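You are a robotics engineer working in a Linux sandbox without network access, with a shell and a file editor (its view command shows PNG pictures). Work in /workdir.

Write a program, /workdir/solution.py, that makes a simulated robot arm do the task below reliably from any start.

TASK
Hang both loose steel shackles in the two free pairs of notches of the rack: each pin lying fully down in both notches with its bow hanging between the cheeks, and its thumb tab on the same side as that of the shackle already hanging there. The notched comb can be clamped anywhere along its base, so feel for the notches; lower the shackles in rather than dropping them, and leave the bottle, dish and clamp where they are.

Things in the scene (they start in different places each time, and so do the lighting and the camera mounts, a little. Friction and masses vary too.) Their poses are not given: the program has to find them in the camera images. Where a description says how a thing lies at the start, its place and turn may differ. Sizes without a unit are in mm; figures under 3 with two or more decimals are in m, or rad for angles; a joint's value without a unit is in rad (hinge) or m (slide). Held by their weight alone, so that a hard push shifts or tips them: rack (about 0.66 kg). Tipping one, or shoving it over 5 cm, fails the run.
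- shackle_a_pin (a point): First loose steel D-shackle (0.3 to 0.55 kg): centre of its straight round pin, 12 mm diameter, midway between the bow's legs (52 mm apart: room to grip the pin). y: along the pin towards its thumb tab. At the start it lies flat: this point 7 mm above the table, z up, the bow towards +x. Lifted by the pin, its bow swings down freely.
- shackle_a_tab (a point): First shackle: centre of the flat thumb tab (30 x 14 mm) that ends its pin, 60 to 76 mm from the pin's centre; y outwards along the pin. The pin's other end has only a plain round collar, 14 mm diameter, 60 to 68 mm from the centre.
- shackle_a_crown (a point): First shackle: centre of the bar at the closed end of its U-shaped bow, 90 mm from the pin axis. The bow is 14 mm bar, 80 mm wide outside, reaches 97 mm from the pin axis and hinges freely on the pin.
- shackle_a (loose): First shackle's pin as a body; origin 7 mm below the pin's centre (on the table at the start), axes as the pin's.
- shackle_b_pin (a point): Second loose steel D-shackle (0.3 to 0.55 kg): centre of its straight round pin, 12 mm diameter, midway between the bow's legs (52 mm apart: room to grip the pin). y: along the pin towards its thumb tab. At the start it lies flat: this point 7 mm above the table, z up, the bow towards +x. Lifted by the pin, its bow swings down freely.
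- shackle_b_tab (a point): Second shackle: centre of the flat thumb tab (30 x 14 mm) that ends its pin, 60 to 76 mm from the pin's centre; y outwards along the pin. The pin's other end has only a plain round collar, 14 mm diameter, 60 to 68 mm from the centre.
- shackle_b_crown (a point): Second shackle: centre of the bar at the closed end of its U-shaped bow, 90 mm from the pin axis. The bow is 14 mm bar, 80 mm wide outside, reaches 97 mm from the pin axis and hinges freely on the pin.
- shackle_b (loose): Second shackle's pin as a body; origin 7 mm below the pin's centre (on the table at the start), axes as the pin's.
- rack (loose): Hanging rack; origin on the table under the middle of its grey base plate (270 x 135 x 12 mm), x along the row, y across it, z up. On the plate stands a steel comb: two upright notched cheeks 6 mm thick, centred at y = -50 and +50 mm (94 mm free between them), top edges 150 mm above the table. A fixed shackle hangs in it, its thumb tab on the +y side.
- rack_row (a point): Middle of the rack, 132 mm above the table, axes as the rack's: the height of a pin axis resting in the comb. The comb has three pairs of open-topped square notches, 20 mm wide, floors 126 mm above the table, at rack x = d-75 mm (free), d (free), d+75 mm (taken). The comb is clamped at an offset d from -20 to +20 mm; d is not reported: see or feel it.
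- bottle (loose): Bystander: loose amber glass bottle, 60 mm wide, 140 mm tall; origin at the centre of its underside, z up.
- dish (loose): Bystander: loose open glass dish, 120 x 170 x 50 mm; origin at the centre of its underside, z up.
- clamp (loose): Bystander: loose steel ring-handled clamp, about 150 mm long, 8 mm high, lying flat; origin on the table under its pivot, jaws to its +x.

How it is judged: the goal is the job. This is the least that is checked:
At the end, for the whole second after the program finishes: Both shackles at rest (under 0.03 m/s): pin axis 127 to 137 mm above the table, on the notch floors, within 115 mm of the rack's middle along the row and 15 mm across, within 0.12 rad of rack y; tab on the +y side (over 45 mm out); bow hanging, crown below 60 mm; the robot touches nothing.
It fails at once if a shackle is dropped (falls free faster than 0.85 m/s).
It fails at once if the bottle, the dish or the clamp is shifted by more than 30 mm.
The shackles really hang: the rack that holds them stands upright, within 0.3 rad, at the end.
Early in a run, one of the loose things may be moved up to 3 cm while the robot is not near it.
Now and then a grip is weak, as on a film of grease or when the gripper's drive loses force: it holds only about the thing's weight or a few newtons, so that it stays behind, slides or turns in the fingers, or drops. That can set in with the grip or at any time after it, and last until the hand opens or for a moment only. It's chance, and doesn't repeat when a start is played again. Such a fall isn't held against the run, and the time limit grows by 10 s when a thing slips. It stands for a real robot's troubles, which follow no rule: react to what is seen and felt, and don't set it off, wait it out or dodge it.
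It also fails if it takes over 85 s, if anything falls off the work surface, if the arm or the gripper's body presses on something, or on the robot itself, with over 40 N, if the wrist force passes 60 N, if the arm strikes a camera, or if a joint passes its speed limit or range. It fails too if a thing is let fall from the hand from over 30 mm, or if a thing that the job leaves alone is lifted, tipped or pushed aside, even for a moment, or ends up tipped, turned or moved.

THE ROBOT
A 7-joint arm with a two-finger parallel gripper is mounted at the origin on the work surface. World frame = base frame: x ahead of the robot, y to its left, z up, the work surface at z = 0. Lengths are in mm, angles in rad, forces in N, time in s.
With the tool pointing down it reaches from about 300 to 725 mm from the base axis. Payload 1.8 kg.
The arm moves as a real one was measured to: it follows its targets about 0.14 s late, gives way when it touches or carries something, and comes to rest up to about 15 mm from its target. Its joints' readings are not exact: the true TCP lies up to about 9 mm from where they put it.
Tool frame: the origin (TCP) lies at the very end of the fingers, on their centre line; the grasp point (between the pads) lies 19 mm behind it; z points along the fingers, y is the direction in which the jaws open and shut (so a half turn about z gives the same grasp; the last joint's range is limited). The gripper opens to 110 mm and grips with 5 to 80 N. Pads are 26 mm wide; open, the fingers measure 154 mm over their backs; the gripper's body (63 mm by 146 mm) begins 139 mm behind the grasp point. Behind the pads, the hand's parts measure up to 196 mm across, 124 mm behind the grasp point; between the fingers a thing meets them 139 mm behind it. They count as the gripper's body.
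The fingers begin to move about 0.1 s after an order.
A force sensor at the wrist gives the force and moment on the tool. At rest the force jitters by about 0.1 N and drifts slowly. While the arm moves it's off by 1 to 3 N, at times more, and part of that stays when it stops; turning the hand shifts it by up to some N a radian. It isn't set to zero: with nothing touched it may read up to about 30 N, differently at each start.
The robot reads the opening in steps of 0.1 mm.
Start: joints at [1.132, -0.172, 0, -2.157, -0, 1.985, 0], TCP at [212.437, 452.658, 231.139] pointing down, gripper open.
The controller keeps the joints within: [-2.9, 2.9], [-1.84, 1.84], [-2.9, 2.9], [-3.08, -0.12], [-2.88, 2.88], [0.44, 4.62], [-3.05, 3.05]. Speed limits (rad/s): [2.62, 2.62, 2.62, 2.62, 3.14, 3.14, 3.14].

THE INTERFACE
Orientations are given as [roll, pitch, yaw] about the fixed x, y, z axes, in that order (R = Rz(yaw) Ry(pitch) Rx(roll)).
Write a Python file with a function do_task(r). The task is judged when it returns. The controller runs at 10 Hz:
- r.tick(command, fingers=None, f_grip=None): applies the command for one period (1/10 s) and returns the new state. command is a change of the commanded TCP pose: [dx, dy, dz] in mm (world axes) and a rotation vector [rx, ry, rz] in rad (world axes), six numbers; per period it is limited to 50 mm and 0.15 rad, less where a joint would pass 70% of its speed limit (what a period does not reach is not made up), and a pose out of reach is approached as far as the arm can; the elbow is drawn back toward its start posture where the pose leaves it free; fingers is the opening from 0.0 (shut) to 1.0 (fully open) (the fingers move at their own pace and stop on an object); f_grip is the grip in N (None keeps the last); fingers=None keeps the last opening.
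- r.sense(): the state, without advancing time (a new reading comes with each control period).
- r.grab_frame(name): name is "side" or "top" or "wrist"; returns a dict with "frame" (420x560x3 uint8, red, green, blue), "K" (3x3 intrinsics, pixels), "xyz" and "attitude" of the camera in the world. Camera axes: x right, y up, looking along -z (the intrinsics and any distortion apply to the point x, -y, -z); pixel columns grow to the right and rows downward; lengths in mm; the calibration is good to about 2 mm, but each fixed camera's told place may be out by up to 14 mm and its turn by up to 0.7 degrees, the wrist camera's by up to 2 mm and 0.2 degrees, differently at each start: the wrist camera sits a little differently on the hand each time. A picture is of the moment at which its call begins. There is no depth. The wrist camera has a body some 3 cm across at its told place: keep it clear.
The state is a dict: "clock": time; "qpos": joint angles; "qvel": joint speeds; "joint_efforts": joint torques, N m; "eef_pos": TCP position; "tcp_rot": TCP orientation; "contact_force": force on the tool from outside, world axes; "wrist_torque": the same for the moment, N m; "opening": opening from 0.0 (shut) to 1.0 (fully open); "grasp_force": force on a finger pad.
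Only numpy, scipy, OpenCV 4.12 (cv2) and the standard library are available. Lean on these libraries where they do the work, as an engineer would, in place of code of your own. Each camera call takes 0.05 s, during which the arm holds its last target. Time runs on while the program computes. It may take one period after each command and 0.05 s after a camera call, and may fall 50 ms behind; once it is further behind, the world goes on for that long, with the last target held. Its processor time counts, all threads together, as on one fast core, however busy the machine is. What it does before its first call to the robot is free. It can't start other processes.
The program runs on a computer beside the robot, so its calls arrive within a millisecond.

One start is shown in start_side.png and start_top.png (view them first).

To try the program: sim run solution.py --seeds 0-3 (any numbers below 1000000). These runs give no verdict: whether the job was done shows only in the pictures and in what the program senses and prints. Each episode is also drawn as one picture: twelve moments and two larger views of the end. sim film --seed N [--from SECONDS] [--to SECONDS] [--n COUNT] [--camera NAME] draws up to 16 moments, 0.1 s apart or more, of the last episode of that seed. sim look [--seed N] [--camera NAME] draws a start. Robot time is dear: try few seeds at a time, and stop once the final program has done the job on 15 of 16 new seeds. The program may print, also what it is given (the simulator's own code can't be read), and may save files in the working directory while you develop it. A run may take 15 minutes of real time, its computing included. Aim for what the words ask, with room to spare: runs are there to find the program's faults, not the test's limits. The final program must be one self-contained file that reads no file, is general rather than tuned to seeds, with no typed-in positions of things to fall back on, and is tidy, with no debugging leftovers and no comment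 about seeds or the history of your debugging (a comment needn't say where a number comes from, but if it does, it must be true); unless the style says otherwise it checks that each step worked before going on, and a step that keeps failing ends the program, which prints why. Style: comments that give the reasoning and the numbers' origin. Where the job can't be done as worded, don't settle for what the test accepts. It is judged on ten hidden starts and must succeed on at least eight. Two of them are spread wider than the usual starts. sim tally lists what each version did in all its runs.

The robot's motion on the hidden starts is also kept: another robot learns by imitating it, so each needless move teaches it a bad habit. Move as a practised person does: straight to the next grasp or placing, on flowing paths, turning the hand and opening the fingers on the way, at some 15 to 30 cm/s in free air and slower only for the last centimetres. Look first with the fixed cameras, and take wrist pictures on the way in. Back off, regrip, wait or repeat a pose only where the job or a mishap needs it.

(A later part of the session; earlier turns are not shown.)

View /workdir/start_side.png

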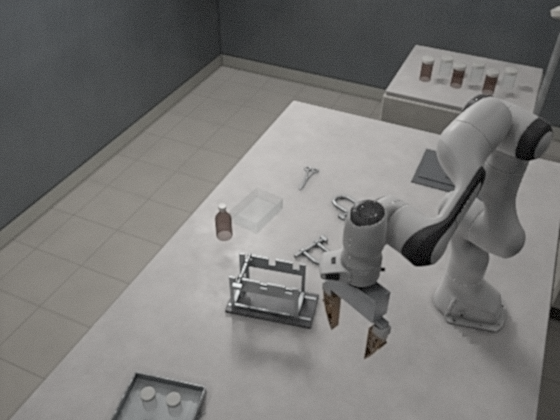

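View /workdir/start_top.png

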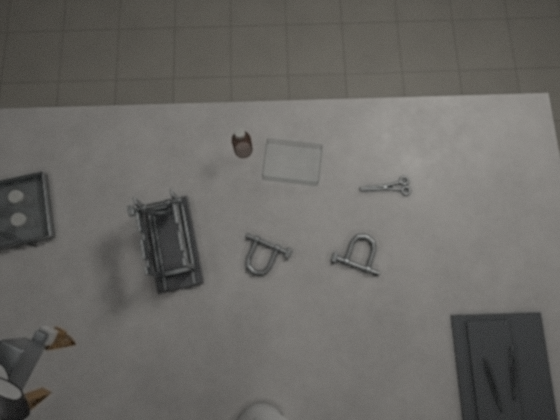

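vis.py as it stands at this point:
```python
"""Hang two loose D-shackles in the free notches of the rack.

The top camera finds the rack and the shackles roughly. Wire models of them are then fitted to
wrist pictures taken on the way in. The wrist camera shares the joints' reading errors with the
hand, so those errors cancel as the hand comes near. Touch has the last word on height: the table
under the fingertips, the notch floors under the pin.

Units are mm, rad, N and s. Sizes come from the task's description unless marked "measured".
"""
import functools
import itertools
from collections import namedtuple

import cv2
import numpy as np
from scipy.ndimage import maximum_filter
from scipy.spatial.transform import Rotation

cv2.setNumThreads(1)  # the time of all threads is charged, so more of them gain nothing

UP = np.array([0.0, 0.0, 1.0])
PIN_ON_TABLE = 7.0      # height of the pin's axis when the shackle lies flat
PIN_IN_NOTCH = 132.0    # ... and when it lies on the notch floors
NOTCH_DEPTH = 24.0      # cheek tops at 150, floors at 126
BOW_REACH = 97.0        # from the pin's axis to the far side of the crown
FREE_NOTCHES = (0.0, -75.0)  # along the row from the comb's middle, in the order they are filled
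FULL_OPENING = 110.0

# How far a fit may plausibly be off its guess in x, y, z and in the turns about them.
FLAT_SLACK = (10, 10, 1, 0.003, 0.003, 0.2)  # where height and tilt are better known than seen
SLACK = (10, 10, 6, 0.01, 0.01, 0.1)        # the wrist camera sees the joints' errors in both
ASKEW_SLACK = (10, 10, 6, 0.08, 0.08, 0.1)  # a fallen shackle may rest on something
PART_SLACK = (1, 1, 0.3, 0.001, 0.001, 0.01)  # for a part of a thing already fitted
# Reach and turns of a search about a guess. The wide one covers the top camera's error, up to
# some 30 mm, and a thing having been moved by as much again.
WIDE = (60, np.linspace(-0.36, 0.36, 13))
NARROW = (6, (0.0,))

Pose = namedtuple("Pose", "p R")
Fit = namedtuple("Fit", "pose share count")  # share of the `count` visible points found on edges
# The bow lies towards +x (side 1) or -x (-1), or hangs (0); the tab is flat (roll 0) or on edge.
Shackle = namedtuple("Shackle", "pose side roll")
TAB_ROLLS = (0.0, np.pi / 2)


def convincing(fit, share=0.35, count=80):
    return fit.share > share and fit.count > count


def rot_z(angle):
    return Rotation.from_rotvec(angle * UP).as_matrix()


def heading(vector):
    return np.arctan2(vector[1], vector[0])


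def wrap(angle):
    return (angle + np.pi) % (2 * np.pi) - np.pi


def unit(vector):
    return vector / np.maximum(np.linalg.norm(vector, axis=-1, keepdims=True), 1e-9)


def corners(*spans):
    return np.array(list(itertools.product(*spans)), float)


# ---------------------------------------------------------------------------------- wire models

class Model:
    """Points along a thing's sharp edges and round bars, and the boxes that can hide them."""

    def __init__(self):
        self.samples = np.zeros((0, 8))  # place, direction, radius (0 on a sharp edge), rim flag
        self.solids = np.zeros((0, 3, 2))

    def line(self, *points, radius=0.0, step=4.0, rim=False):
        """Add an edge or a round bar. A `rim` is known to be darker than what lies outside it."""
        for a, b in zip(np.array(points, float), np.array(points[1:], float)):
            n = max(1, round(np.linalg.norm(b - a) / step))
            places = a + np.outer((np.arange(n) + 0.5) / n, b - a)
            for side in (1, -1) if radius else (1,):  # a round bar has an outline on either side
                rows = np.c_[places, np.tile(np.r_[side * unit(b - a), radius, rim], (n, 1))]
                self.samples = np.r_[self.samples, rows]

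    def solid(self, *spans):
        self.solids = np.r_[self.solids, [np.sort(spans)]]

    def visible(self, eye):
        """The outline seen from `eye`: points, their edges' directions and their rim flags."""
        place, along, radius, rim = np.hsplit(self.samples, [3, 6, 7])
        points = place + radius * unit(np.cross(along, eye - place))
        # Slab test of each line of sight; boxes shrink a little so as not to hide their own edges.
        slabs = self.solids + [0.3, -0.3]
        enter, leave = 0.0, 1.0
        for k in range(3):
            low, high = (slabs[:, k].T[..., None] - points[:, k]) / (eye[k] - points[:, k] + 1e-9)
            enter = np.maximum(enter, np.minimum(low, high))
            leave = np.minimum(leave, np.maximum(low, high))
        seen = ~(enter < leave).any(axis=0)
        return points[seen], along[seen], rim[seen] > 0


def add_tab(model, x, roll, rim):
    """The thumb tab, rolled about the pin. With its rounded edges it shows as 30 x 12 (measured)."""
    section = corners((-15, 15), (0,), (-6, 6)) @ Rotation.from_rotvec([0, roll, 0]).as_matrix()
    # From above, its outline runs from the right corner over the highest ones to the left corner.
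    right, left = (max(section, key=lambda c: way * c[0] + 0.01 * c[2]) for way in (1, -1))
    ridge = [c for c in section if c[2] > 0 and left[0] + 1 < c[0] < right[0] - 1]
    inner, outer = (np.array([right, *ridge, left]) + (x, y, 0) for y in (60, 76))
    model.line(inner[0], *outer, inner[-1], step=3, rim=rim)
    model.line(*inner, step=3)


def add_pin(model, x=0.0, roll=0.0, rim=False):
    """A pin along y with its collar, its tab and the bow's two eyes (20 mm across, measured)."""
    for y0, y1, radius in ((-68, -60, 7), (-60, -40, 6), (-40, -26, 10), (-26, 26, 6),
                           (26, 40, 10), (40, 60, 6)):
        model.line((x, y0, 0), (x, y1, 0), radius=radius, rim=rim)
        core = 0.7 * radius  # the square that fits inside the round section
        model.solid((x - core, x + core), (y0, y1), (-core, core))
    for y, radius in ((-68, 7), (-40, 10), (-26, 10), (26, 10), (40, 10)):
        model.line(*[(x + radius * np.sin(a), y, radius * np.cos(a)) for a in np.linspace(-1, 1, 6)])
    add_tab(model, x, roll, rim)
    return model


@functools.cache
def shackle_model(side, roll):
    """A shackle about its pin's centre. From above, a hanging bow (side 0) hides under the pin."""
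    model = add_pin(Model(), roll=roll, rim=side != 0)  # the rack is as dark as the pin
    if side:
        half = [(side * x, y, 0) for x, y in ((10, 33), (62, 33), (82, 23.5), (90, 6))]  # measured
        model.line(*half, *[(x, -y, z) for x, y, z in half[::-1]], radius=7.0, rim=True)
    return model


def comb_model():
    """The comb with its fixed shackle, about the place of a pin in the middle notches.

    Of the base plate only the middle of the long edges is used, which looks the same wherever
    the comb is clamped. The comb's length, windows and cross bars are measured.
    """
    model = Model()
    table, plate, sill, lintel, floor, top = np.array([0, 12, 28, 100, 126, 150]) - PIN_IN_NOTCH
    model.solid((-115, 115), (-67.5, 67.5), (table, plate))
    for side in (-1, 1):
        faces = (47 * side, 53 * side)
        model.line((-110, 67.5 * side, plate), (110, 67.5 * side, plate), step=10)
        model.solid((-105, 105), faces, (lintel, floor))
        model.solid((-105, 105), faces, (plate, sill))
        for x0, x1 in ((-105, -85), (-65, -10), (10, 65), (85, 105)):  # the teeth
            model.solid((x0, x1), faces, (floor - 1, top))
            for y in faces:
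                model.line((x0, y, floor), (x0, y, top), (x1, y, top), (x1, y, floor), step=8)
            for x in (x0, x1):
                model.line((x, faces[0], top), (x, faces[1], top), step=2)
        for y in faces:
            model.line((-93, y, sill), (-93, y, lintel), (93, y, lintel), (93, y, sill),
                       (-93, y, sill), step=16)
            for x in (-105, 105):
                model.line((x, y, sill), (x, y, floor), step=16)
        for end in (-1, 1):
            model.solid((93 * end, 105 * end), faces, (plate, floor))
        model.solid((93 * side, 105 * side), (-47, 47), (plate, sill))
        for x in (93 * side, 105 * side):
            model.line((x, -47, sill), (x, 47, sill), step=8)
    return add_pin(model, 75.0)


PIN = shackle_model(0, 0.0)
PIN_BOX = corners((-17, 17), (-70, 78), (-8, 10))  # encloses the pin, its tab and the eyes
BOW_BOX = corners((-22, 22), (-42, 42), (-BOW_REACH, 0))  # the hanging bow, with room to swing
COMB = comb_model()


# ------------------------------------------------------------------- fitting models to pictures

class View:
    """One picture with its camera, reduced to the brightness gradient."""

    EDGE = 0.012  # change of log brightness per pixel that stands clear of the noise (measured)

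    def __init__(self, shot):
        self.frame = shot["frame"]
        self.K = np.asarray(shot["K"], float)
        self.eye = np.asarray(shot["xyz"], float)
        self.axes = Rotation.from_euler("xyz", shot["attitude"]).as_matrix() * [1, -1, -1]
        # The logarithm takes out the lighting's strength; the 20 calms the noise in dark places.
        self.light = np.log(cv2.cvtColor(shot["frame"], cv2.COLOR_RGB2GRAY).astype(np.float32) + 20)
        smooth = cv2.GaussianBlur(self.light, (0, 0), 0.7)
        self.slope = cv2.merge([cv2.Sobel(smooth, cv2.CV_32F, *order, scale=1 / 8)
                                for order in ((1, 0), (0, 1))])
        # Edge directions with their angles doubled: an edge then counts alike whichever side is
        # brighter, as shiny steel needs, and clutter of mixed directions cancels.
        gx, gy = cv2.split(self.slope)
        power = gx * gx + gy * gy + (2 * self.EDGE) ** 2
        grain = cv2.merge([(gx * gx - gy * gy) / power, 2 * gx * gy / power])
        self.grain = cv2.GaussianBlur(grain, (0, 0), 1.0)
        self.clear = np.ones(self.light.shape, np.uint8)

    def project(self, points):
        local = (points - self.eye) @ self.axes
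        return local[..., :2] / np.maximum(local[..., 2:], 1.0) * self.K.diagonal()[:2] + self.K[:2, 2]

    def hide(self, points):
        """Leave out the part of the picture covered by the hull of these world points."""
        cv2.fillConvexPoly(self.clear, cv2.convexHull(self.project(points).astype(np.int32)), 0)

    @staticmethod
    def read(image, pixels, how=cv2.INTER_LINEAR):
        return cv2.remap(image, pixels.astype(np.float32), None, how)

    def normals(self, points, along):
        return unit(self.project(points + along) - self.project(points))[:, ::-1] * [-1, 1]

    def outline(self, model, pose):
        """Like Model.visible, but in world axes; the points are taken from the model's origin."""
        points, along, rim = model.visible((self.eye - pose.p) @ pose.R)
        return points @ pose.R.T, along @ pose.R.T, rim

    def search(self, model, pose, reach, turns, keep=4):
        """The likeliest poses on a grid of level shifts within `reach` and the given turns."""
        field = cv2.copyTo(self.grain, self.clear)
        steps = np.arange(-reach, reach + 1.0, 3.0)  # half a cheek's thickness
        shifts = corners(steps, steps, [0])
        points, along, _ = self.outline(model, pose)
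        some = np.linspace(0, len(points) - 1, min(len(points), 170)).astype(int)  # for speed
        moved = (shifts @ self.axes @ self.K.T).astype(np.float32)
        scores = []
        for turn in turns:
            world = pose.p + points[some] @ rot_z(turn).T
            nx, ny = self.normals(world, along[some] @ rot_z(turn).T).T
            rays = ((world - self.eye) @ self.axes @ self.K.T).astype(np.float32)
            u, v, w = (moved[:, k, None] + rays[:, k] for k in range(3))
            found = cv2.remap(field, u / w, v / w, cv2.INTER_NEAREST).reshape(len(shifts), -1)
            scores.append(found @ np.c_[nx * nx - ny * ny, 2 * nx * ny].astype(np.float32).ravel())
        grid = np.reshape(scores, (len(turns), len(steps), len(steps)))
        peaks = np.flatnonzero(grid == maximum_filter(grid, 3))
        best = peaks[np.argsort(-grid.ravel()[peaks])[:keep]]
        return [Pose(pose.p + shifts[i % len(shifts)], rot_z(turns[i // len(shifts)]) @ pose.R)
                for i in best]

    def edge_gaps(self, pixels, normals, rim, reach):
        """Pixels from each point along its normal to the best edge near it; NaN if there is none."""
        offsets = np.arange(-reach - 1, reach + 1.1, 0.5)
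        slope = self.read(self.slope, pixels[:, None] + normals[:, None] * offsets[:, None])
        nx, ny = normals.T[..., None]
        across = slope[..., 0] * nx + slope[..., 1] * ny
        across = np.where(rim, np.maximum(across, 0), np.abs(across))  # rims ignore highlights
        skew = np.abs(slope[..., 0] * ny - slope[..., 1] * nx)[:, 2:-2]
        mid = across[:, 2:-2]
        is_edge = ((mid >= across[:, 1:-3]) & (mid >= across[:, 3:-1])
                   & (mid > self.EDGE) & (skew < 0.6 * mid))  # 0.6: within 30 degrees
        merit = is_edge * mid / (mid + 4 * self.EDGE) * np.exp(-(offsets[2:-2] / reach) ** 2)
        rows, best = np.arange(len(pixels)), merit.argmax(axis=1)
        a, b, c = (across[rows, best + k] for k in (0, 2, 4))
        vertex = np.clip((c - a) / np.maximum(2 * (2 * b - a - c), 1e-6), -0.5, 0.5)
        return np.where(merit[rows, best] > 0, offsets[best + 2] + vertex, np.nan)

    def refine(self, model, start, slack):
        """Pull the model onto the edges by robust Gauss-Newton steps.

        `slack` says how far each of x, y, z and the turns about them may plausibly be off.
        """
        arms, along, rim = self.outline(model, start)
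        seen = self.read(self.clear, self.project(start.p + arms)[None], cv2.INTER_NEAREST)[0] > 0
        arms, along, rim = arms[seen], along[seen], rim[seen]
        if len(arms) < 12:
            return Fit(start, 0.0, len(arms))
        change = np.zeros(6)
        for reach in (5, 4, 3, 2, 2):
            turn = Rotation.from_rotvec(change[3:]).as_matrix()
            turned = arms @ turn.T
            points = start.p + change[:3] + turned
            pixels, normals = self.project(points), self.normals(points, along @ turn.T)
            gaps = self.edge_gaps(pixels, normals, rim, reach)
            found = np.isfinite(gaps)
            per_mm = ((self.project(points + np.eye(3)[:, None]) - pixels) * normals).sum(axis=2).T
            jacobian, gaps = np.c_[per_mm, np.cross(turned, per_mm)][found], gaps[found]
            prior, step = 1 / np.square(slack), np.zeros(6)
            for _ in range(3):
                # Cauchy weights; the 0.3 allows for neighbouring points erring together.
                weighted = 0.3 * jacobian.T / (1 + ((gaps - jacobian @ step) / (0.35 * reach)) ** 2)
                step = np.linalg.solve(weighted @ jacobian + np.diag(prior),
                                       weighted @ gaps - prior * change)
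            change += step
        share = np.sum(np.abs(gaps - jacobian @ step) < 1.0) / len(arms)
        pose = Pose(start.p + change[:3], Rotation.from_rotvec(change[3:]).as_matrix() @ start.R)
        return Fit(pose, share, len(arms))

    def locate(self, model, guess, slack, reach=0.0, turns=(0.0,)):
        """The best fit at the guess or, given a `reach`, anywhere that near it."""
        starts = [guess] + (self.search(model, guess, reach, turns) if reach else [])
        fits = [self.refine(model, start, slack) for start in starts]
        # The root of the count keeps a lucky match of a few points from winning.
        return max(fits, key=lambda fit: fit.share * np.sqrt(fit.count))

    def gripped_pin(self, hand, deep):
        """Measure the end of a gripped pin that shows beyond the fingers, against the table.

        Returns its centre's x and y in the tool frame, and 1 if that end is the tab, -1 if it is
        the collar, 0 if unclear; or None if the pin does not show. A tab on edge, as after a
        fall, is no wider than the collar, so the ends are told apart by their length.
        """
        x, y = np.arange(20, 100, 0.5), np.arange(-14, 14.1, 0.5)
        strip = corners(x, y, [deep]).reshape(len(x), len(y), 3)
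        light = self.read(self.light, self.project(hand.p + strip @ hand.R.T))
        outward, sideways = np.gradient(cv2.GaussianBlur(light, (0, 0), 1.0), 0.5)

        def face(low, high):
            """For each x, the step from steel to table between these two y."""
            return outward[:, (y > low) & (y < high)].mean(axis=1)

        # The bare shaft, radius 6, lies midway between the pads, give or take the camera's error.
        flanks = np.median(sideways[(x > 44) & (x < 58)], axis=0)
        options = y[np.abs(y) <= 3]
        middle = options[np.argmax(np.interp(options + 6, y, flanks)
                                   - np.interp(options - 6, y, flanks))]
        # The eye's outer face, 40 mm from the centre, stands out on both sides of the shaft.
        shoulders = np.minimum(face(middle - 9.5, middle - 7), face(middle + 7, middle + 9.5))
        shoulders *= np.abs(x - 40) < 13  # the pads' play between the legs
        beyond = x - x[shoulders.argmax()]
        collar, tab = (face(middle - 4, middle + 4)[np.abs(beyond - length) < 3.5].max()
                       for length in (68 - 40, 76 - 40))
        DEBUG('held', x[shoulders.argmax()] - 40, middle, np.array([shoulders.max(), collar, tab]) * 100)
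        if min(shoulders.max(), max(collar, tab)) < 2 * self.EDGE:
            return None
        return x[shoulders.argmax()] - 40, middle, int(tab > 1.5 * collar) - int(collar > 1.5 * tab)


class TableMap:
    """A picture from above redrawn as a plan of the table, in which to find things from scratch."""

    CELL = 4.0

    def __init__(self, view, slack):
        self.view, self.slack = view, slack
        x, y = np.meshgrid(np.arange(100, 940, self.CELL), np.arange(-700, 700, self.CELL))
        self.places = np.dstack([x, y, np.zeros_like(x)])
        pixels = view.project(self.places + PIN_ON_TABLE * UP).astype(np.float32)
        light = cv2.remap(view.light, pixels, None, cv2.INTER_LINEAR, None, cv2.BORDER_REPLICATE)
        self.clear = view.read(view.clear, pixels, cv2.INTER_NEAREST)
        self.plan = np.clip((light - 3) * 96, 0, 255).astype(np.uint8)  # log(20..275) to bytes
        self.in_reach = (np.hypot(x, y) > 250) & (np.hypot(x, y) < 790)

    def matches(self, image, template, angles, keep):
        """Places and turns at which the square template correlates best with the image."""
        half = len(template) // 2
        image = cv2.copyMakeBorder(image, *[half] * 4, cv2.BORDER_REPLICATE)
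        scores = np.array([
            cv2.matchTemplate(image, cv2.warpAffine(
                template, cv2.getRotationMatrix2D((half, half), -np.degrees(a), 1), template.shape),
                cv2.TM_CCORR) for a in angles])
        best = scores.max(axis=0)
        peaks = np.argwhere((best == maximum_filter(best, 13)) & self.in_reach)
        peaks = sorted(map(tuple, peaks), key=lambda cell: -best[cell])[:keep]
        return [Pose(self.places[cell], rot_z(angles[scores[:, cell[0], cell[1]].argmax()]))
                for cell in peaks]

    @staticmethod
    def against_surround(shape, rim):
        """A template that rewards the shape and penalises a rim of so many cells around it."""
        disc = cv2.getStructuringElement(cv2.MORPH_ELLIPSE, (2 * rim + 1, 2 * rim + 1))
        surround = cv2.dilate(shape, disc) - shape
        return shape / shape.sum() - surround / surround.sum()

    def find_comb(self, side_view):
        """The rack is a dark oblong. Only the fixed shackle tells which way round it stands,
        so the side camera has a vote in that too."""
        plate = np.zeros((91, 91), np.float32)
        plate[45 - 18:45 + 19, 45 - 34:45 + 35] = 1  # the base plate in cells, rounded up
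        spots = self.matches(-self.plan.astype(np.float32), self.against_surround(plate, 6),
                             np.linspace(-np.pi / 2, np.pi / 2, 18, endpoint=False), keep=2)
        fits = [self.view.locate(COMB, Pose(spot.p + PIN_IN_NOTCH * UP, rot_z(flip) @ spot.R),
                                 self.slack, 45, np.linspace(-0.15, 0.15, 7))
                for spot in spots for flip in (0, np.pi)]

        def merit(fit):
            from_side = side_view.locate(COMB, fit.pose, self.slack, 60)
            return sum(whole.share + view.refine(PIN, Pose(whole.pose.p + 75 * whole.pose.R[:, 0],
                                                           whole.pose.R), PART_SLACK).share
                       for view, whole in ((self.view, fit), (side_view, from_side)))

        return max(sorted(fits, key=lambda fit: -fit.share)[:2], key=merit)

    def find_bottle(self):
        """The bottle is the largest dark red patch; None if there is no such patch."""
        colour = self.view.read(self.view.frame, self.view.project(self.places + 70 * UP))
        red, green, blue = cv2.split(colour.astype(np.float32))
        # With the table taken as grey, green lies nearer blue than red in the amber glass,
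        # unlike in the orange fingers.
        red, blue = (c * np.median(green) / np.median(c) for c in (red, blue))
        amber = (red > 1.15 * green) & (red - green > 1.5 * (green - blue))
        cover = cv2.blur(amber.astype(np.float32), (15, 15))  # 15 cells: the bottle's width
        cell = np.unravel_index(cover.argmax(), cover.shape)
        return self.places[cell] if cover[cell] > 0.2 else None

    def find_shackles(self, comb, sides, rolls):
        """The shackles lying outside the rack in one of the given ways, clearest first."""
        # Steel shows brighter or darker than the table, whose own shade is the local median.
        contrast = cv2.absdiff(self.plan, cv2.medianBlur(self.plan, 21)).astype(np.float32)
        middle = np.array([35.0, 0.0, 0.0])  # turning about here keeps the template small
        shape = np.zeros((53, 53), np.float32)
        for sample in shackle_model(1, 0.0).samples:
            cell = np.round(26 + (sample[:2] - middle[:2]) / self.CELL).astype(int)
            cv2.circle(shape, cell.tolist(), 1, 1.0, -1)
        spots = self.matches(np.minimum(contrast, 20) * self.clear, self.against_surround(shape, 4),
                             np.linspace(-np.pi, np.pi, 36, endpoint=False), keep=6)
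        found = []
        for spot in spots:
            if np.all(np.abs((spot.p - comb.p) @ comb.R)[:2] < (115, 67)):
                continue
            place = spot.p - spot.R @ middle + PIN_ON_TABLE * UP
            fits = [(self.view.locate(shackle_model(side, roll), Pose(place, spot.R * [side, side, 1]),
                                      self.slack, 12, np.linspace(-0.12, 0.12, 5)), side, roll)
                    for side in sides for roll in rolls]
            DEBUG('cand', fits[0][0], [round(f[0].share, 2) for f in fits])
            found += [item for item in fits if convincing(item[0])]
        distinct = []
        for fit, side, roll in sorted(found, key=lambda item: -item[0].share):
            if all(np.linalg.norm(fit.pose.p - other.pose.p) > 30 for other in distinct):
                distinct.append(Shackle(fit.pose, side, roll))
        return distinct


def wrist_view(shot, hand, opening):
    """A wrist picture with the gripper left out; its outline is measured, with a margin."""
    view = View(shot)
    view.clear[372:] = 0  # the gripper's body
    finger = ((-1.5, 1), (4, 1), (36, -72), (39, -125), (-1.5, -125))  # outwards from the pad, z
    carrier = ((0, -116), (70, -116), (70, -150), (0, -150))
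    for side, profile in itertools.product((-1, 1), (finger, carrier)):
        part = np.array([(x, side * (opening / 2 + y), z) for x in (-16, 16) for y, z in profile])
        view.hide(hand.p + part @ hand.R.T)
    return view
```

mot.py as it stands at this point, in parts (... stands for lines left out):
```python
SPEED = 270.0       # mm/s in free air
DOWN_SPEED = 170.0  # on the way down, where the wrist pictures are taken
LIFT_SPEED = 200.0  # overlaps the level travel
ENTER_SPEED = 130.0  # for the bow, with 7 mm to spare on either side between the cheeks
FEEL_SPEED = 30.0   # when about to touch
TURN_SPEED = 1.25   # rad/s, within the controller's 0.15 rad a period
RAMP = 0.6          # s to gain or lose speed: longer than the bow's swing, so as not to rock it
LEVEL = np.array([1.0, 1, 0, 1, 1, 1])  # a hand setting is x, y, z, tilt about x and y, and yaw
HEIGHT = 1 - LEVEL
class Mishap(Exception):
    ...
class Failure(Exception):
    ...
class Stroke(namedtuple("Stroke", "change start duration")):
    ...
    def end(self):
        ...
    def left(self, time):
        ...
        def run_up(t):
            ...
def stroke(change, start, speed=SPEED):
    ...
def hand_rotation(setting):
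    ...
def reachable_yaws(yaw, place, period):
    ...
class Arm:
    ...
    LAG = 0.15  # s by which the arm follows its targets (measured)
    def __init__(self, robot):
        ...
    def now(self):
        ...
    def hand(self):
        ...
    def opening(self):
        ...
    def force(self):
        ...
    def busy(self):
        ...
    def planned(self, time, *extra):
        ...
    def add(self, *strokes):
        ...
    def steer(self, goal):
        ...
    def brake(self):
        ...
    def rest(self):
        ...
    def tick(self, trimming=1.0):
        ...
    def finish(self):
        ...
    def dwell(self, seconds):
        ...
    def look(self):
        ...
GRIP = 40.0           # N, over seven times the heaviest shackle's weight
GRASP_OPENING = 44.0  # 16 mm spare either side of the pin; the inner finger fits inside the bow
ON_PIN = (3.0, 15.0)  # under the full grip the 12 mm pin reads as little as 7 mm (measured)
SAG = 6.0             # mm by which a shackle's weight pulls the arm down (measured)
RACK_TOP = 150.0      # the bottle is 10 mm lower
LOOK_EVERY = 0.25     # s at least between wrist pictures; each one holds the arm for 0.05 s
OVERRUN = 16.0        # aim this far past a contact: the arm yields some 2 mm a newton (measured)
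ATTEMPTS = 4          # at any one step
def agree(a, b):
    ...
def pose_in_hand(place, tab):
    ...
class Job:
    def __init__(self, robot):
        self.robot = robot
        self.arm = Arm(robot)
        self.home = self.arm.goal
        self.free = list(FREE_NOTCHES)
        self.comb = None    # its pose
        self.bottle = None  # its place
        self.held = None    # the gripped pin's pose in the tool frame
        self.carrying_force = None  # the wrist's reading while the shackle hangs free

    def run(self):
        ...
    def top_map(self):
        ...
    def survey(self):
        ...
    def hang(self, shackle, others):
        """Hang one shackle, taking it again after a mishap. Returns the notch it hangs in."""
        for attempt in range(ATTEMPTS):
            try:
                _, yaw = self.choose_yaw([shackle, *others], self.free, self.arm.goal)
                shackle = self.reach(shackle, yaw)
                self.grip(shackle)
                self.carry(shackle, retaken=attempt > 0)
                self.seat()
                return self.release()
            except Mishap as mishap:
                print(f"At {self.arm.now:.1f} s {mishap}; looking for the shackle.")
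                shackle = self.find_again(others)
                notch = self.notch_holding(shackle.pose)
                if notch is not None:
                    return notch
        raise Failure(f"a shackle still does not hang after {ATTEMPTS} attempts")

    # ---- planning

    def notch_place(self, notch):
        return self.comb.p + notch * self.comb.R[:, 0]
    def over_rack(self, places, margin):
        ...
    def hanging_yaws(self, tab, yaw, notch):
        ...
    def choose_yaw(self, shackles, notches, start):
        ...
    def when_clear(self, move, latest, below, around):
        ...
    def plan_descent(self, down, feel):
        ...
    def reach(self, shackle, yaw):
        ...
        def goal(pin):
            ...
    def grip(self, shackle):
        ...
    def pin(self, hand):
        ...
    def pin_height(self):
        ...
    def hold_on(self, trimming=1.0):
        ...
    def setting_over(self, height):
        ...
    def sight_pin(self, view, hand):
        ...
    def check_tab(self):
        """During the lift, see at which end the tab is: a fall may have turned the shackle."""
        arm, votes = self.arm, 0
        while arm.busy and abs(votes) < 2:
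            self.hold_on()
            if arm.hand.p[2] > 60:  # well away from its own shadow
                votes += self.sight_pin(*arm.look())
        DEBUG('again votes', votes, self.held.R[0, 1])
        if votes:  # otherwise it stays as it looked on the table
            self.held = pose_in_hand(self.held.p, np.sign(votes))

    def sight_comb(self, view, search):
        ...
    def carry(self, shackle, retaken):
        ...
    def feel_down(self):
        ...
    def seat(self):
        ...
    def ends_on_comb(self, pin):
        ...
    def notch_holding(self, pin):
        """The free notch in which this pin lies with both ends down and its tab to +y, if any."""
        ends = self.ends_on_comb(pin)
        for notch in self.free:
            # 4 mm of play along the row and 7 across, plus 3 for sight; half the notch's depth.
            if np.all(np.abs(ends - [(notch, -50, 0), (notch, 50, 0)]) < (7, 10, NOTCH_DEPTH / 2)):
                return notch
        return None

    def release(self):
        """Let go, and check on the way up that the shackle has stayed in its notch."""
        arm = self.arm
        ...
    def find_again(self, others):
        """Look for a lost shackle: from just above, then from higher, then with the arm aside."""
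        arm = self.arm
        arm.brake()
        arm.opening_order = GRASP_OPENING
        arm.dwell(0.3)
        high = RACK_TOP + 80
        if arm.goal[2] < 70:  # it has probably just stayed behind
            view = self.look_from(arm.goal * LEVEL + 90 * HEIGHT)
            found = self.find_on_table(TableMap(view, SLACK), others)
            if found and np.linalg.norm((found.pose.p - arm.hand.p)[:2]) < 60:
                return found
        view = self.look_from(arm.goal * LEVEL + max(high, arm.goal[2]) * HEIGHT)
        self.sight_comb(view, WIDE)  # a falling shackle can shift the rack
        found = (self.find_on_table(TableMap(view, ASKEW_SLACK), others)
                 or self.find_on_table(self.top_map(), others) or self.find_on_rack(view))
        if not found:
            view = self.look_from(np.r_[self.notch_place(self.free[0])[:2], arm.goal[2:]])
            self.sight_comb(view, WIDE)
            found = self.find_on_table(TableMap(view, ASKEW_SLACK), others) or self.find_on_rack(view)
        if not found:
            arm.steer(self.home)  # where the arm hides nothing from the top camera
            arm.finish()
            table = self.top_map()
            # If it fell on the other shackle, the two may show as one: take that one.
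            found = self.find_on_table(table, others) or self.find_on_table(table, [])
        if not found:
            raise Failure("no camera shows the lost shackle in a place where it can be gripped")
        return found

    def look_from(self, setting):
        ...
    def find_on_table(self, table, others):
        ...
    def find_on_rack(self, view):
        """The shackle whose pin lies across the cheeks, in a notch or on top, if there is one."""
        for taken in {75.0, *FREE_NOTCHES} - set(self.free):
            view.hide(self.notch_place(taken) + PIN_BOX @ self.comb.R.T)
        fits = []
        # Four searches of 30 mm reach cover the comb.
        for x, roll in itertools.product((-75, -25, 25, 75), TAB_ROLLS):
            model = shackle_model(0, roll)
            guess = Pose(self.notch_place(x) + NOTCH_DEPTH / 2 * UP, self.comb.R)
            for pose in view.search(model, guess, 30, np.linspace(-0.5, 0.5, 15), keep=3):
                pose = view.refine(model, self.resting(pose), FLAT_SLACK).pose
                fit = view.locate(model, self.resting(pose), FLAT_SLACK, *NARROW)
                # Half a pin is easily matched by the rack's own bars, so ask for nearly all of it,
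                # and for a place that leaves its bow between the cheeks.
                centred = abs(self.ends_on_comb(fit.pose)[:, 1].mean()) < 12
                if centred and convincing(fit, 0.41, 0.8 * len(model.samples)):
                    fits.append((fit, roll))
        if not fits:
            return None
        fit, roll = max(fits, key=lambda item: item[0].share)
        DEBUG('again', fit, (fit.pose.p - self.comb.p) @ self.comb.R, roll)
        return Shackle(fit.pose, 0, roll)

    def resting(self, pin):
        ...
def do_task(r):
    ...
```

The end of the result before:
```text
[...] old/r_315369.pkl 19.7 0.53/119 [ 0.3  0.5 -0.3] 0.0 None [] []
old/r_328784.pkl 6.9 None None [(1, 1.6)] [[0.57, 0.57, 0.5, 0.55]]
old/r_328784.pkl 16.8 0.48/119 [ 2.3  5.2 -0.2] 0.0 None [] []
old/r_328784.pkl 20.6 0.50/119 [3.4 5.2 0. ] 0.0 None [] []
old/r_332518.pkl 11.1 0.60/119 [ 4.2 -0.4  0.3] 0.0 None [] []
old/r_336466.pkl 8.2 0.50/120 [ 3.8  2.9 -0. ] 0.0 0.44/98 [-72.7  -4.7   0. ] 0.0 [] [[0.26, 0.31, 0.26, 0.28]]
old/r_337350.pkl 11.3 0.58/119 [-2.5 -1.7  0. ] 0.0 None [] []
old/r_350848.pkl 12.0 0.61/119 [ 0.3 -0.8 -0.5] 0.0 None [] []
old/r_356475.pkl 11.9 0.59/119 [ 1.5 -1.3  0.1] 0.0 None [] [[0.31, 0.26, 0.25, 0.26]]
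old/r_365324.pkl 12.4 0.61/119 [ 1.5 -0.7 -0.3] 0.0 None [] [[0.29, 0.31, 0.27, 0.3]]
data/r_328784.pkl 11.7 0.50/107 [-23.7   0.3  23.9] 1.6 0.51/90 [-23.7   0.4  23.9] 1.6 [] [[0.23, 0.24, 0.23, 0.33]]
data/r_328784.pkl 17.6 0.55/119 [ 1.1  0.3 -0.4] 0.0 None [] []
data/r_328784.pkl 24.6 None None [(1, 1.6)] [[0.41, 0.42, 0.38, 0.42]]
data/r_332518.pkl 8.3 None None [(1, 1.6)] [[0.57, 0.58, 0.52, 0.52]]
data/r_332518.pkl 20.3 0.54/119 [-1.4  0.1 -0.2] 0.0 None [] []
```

```bash
cd /workdir; python3 - <<'E'
def rep(a,b):
    global s
    assert a in s,a
    s=s.replace(a,b)
s=open('vis.py').read()
a=s.index("        collar, tab = (face");b=s.index("class TableMap")
s=s[:a]+'''        tips = face(middle - 4, middle + 4)
        collar, tab = (tips * (np.abs(beyond - (length - 40)) < 3.5) for length in (68, 76))
        DEBUG('held', x[shoulders.argmax()] - 40, middle, np.array([shoulders.max(), collar.max(), tab.max()]) * 100)
        for end, length, tip, other in ((-1, 68, collar, tab), (1, 76, tab, collar)):
            if shoulders.max() > self.EDGE and tip.max() > max(5 * self.EDGE, 2.5 * other.max()):
                return x[tip.argmax()] - length, middle, end
        return None


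'''+s[b:]
rep('''the collar, 0 if unclear; or None if the pin does not show. A tab on edge, as after a
        fall, is no wider than the collar, so the ends are told apart by their length.''','''the collar; or None if that is unclear. A tab on edge, as after a fall, is no wider than
        the collar, so the ends are told apart by their length.''')
rep("< (115, 67)):\n                continue","< (130, 85)):\n                continue  # on or against the base plate, these are the rack's own bars")
open('vis.py','w').write(s)
s=open('mot.py').read()
rep('''PIN_BOX @ self.comb.R.T)
        fits = []''','''PIN_BOX @ self.comb.R.T)
        for end in (-1, 1):  # from above, the cross bars can pass for a pin
            bar = corners((92 * end, 106 * end), (-47, 47), [28 - PIN_IN_NOTCH])
            view.hide(self.comb.p + bar @ self.comb.R.T)
        fits = []''')
a=s.index("        found = (self.find_on_table(TableMap(view, ASKEW");b=s.index("        if not found:\n            arm.steer(self.home)")
s=s[:a]+'''        found = ((self.over_rack(arm.hand.p, 30) and self.find_on_rack(view))
                 or self.find_on_table(TableMap(view, ASKEW_SLACK), others)
                 or self.find_on_table(self.top_map(), others))
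        if not found:  # the fingers may have hidden it: look down on the outer free notch
            view = self.look_from(np.r_[self.notch_place(self.free[-1])[:2], arm.goal[2:]])
            self.sight_comb(view, WIDE)
            found = self.find_on_rack(view) or self.find_on_table(TableMap(view, ASKEW_SLACK), others)
'''+s[b:]
rep('''            try:
                _, yaw''','''            self.held = None
            try:
                _, yaw''')
rep('''                shackle = self.find_again(others)
''','''                last = self.pin(self.arm.hand) if self.held else shackle.pose
                shackle = self.find_again(others)
''')
rep('''                    return notch
        raise Failure(f"a shackle''','''                    return notch
                # On the table a tab on edge looks like the collar. A falling shackle mostly topples
                # about its pin, so take the tab to point as before until check_tab has seen it.
                (place, axes), side, roll = shackle
                if side and axes[:, 1] @ last.R[:, 1] < 0:
                    shackle = Shackle(Pose(place, axes * [-1, -1, 1]), -side, roll)
        raise Failure(f"a shackle''')
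rep("# otherwise it stays as it looked on the table","# otherwise the guess stands")
open('mot.py','w').write(s)
E
cat vis.py mot.py > lib.py; python3 ev.py | cut -c1-110
(cat vis.py mot.py wrap.py sab.py; cat <<'E'
VERBOSE=0
PLAN={'328784':[lambda p,c:p[1]<-200 and p[2]>130],
'332518':[lambda p,c:p[2]>240 and p[1]>150]}
E
) > dev.py; sim run dev.py --seeds 1,6 | tee out.txt
cat > ends.py <<'E'
import re,cv2,numpy as np
o=[]
for s,p in re.findall(r'seed (\d+) drawn, picture: (\S+)',open('out.txt').read()):
    im=cv2.resize(cv2.imread(p)[675:],None,fx=.8,fy=.8);cv2.putText(im,s,(200,30),0,1,(0,0,255),2);o.append(im)
if len(o)%2:o.append(o[0]*0)
cv2.imwrite('m.png',np.vstack([np.hstack(o[i:i+2]) for i in range(0,len(o),2)]))
E
python3 ends.py
```

View /workdir/m.png

```text
121
0 1.5 -1.0 [17.   1.3 35.1] 1   next 1.5 -1.0 [23.4  1.8 36.3] 1
1 3.0 -2.0 [3.7 0.5 0.6] None   next -8.5 -1.5 [ 6.6  9.7 19.4] None
2 -4.0 -0.5 [ 7.9 18.6  0.2] -1   next -2.0 0.0 [ 7.9 18.6  0.1] -1
3 12.0 -0.5 [5.3 0.3 0.5] None
4 -2.5 -0.5 [ 4.3 17.8  2.2] -1
5 -5.0 -0.5 [10.9 27.7  0.8] -1   next -4.0 -1.0 [14.6 25.5  0.6] -1
6 3.0 -2.5 [ 9.6 13.2  0.3] -1
7 -0.5 -2.5 [ 7.8  2.2 29.8] 1   next -0.5 2.5 [15.1  1.4  6.2] 1
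8 -1.5 -2.5 [ 9.2  4.1 22.8] 1   next -1.0 -2.5 [20.5  2.3 27.8] 1
9 -5.5 -1.5 [ 6.4  1.4 44.7] 1   next -4.5 -1.5 [23.2  1.9 24. ] 1
10 -2.5 -2.0 [13.2 38.2  0.6] -1   next -1.5 -1.0 [16.   7.4  0.6] -1
11 -1.0 -0.5 [12.7  3.2 38.1] 1   next -1.0 -0.5 [13.4  6.6 31.3] 1
12 -1.0 -0.5 [12.5 30.4  0.5] -1   next -1.0 -0.5 [14.6 14.5  0.8] -1
13 -2.5 -0.5 [ 4.8  3.5 27.8] 1   next -1.0 -0.5 [17.2  1.1 29.7] 1
14 -1.5 -0.5 [ 9.5  1.4 22.1] 1   next -0.5 -0.5 [19.9  2.3 11. ] 1
15 7.0 -1.5 [16.1 13.3  0.6] -1   next 7.5 -1.0 [15.  20.3  0.7] -1
16 -4.5 -1.0 [ 7.3 18.2  0.5] -1   next -3.5 -1.0 [11.5 16.9  0.8] -1
17 -2.5 0.0 [ 2.9  3.  20. ] 1   next -1.5 0.0 [17.6 12.2 21.4] None
18 -3.0 0.0 [ 5.9 14.   0.6] -1   next -3.5 0.5 [10.8 37.7  0.3] -1
19 0.0 -1.0 [ 9.6 17.5  0.8] -1   next 0.0 -1.0 [ 8.6 13.6  0.6] -1
20 -1.0 -1.0 [12.2 24.   0.2] -1   next -0.5 -1.0 [20.8 22.3  0.3] -1
21 0.0 -1.5 [ 8.8  3.  36.8] 1
22 2.0 -1.5 [ 1.9  6.8 46.2] 1   next 0.5 -1.5 [35.7  3.9 21. ] 1
23 -1.5 -1.5 [ 8.  10.4  0.7] -1   next -2.5 -1.5 [14.5 13.3  0.4] -1
24 -0.5 -0.5 [ 6.2 16.8  0.4] -1   next -1.0 -0.5 [ 7.9 17.9  0.6] -1
25 -4.0 -0.5 [ 4.9 18.4  2.3] -1   next -2.5 -0.5 [17.5 17.3  0.4] -1
26 -1.0 -2.5 [10.7 15.9  0.7] -1   next -0.5 -2.5 [17.  25.9  1.4] -1
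27 -3.0 -2.5 [ 4.  30.1 -0. ] -1   next -4.0 -2.5 [ 9.9 28.9  0. ] -1
28 -2.5 0.0 [ 3.6  1.8 21.4] 1   next -1.5 0.0 [16.1 10.5 25.5] None
29 -2.5 0.0 [ 6.  13.4  0.4] -1   next -3.5 0.0 [10.6 37.1  0.1] -1
old/r_315369.pkl 9.6 None None [(-1, 1.6), (1, 1.6)] [[0.67, 0.67, 0.61, 0.68], [0.5, 0.51, 0.5, 0.44], [0.31,
old/r_315369.pkl 19.7 0.53/119 [ 0.3  0.5 -0.3] 0.0 None [] []
old/r_328784.pkl 6.9 None None [(1, 1.6)] [[0.57, 0.57, 0.5, 0.55]]
old/r_328784.pkl 16.8 0.48/119 [ 2.3  5.2 -0.2] 0.0 None [] []
old/r_328784.pkl 20.6 0.50/119 [3.4 5.2 0. ] 0.0 None [] []
old/r_332518.pkl 11.1 0.60/119 [ 4.2 -0.4  0.3] 0.0 None [] []
old/r_336466.pkl 8.2 0.50/120 [ 3.8  2.9 -0. ] 0.0 None [] []
old/r_337350.pkl 11.3 0.58/119 [-2.5 -1.7  0. ] 0.0 None [] []
old/r_350848.pkl 12.0 0.61/119 [ 0.3 -0.8 -0.5] 0.0 None [] []
old/r_356475.pkl 11.9 0.59/119 [ 1.5 -1.3  0.1] 0.0 None [] [[0.31, 0.26, 0.25, 0.26]]
old/r_365324.pkl 12.4 0.61/119 [ 1.5 -0.7 -0.3] 0.0 None [] [[0.29, 0.31, 0.27, 0.3]]
data/r_328784.pkl 11.7 0.50/107 [-23.7   0.3  23.9] 1.6 0.51/90 [-23.7   0.4  23.9] 1.6 [] []
data/r_328784.pkl 17.6 0.55/119 [ 1.1  0.3 -0.4] 0.0 None [] []
data/r_328784.pkl 24.6 None None [(1, 1.6)] [[0.41, 0.42, 0.38, 0.42]]
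data/r_332518.pkl 8.3 None None [(1, 1.6)] [[0.57, 0.58, 0.52, 0.52]]
data/r_332518.pkl 20.3 0.54/119 [-1.4  0.1 -0.2] 0.0 None [] []
seed 1: ran (34.41 s, 0.56 s of it while the program computed)
  peaks (forces smoothed over 0.04 s; joint_speed as a share of its limit): {'wrist_N': 12.36, 'joint_speed': 0.53}
  printed:
    injected drop 7.46 [569.383 156.646 259.892]
    At 7.9 s the shackle slipped out of the fingers; looking for the shackle.
    Both shackles hang in their notches.
    tag 332518
    0.31 survey [614.2 303.9 131.9] [ 0.    -0.     0.312] sh=0.49 n=510 [784.  96.   0.]
    4.51 touch [-1.3 -0.6 -7.2] 12.68
    4.81 grip 8.55 41.53
    13.01 touch [-1.6  0.9 -5.9] 4.81
    13.31 grip 8.43 40.00
    14.31 again votes 2 -1.00
    19.86 seat [-0.5 -0.4 -1.4] 6.03
    20.61 after [623.1 296.3 137.8] [ 0.002 -0.014  0.253] sh=0.58 n=119 [-1.4 -0.1 -0.2]
    25.21 touch [ 3.5  2.  -8.6] 8.65
    25.51 grip 8.55 41.21
    31.71 seat [ 1.  -2.5 -1. ] 4.09
    32.46 after [554.2 276.3 137. ] [ 0.    -0.011  0.254] sh=0.66 n=119 [ 1.8 -2.3 -0.2]
seed 6: ran (31.27 s, 0.52 s of it while the program computed)
  peaks (forces smoothed over 0.04 s; joint_speed as a share of its limit): {'wrist_N': 10.75, 'joint_speed': 0.48}
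  printed:
    injected drop 17.8 [ 405.834 -397.479  140.558]
    At 18.3 s the shackle slipped out of the fingers; looking for the shackle.
    Both shackles hang in their notches.
    tag 328784
    0.35 survey [571.7 216.1 132. ] [-0.001 -0.    -0.085] sh=0.57 n=500 [752.  44.   0.]
    4.35 touch [-0.5 -2.9 -6.8] 11.23
    4.65 grip 8.43 41.75
    11.30 seat [ 0.1 -0.3 -2. ] 7.58
    12.05 after [580.7 221.9 138.3] [ 0.008 -0.014 -0.093] sh=0.61 n=119 [ 0.5 -0.6 -0.2]
    16.35 touch [ 1.7 -0.2 -8.7] 9.27
    16.65 grip 8.55 41.45
    22.12 touch [ -0.7  -0.3 -12.2] 10.10
    22.42 grip 8.55 40.72
    23.42 again votes -2 -1.00
    28.57 seat [-0.1  0.3 -4.9] 2.88
    29.32 after [499.1 228.8 138. ] [ 0.011 -0.016 -0.091] sh=0.47 n=119 [-6.4 -0.5  0.1]
seed 1 drawn, picture: /workdir/pics/film_21_1.png
seed 6 drawn, picture: /workdir/pics/film_21_6.png
2 run
```

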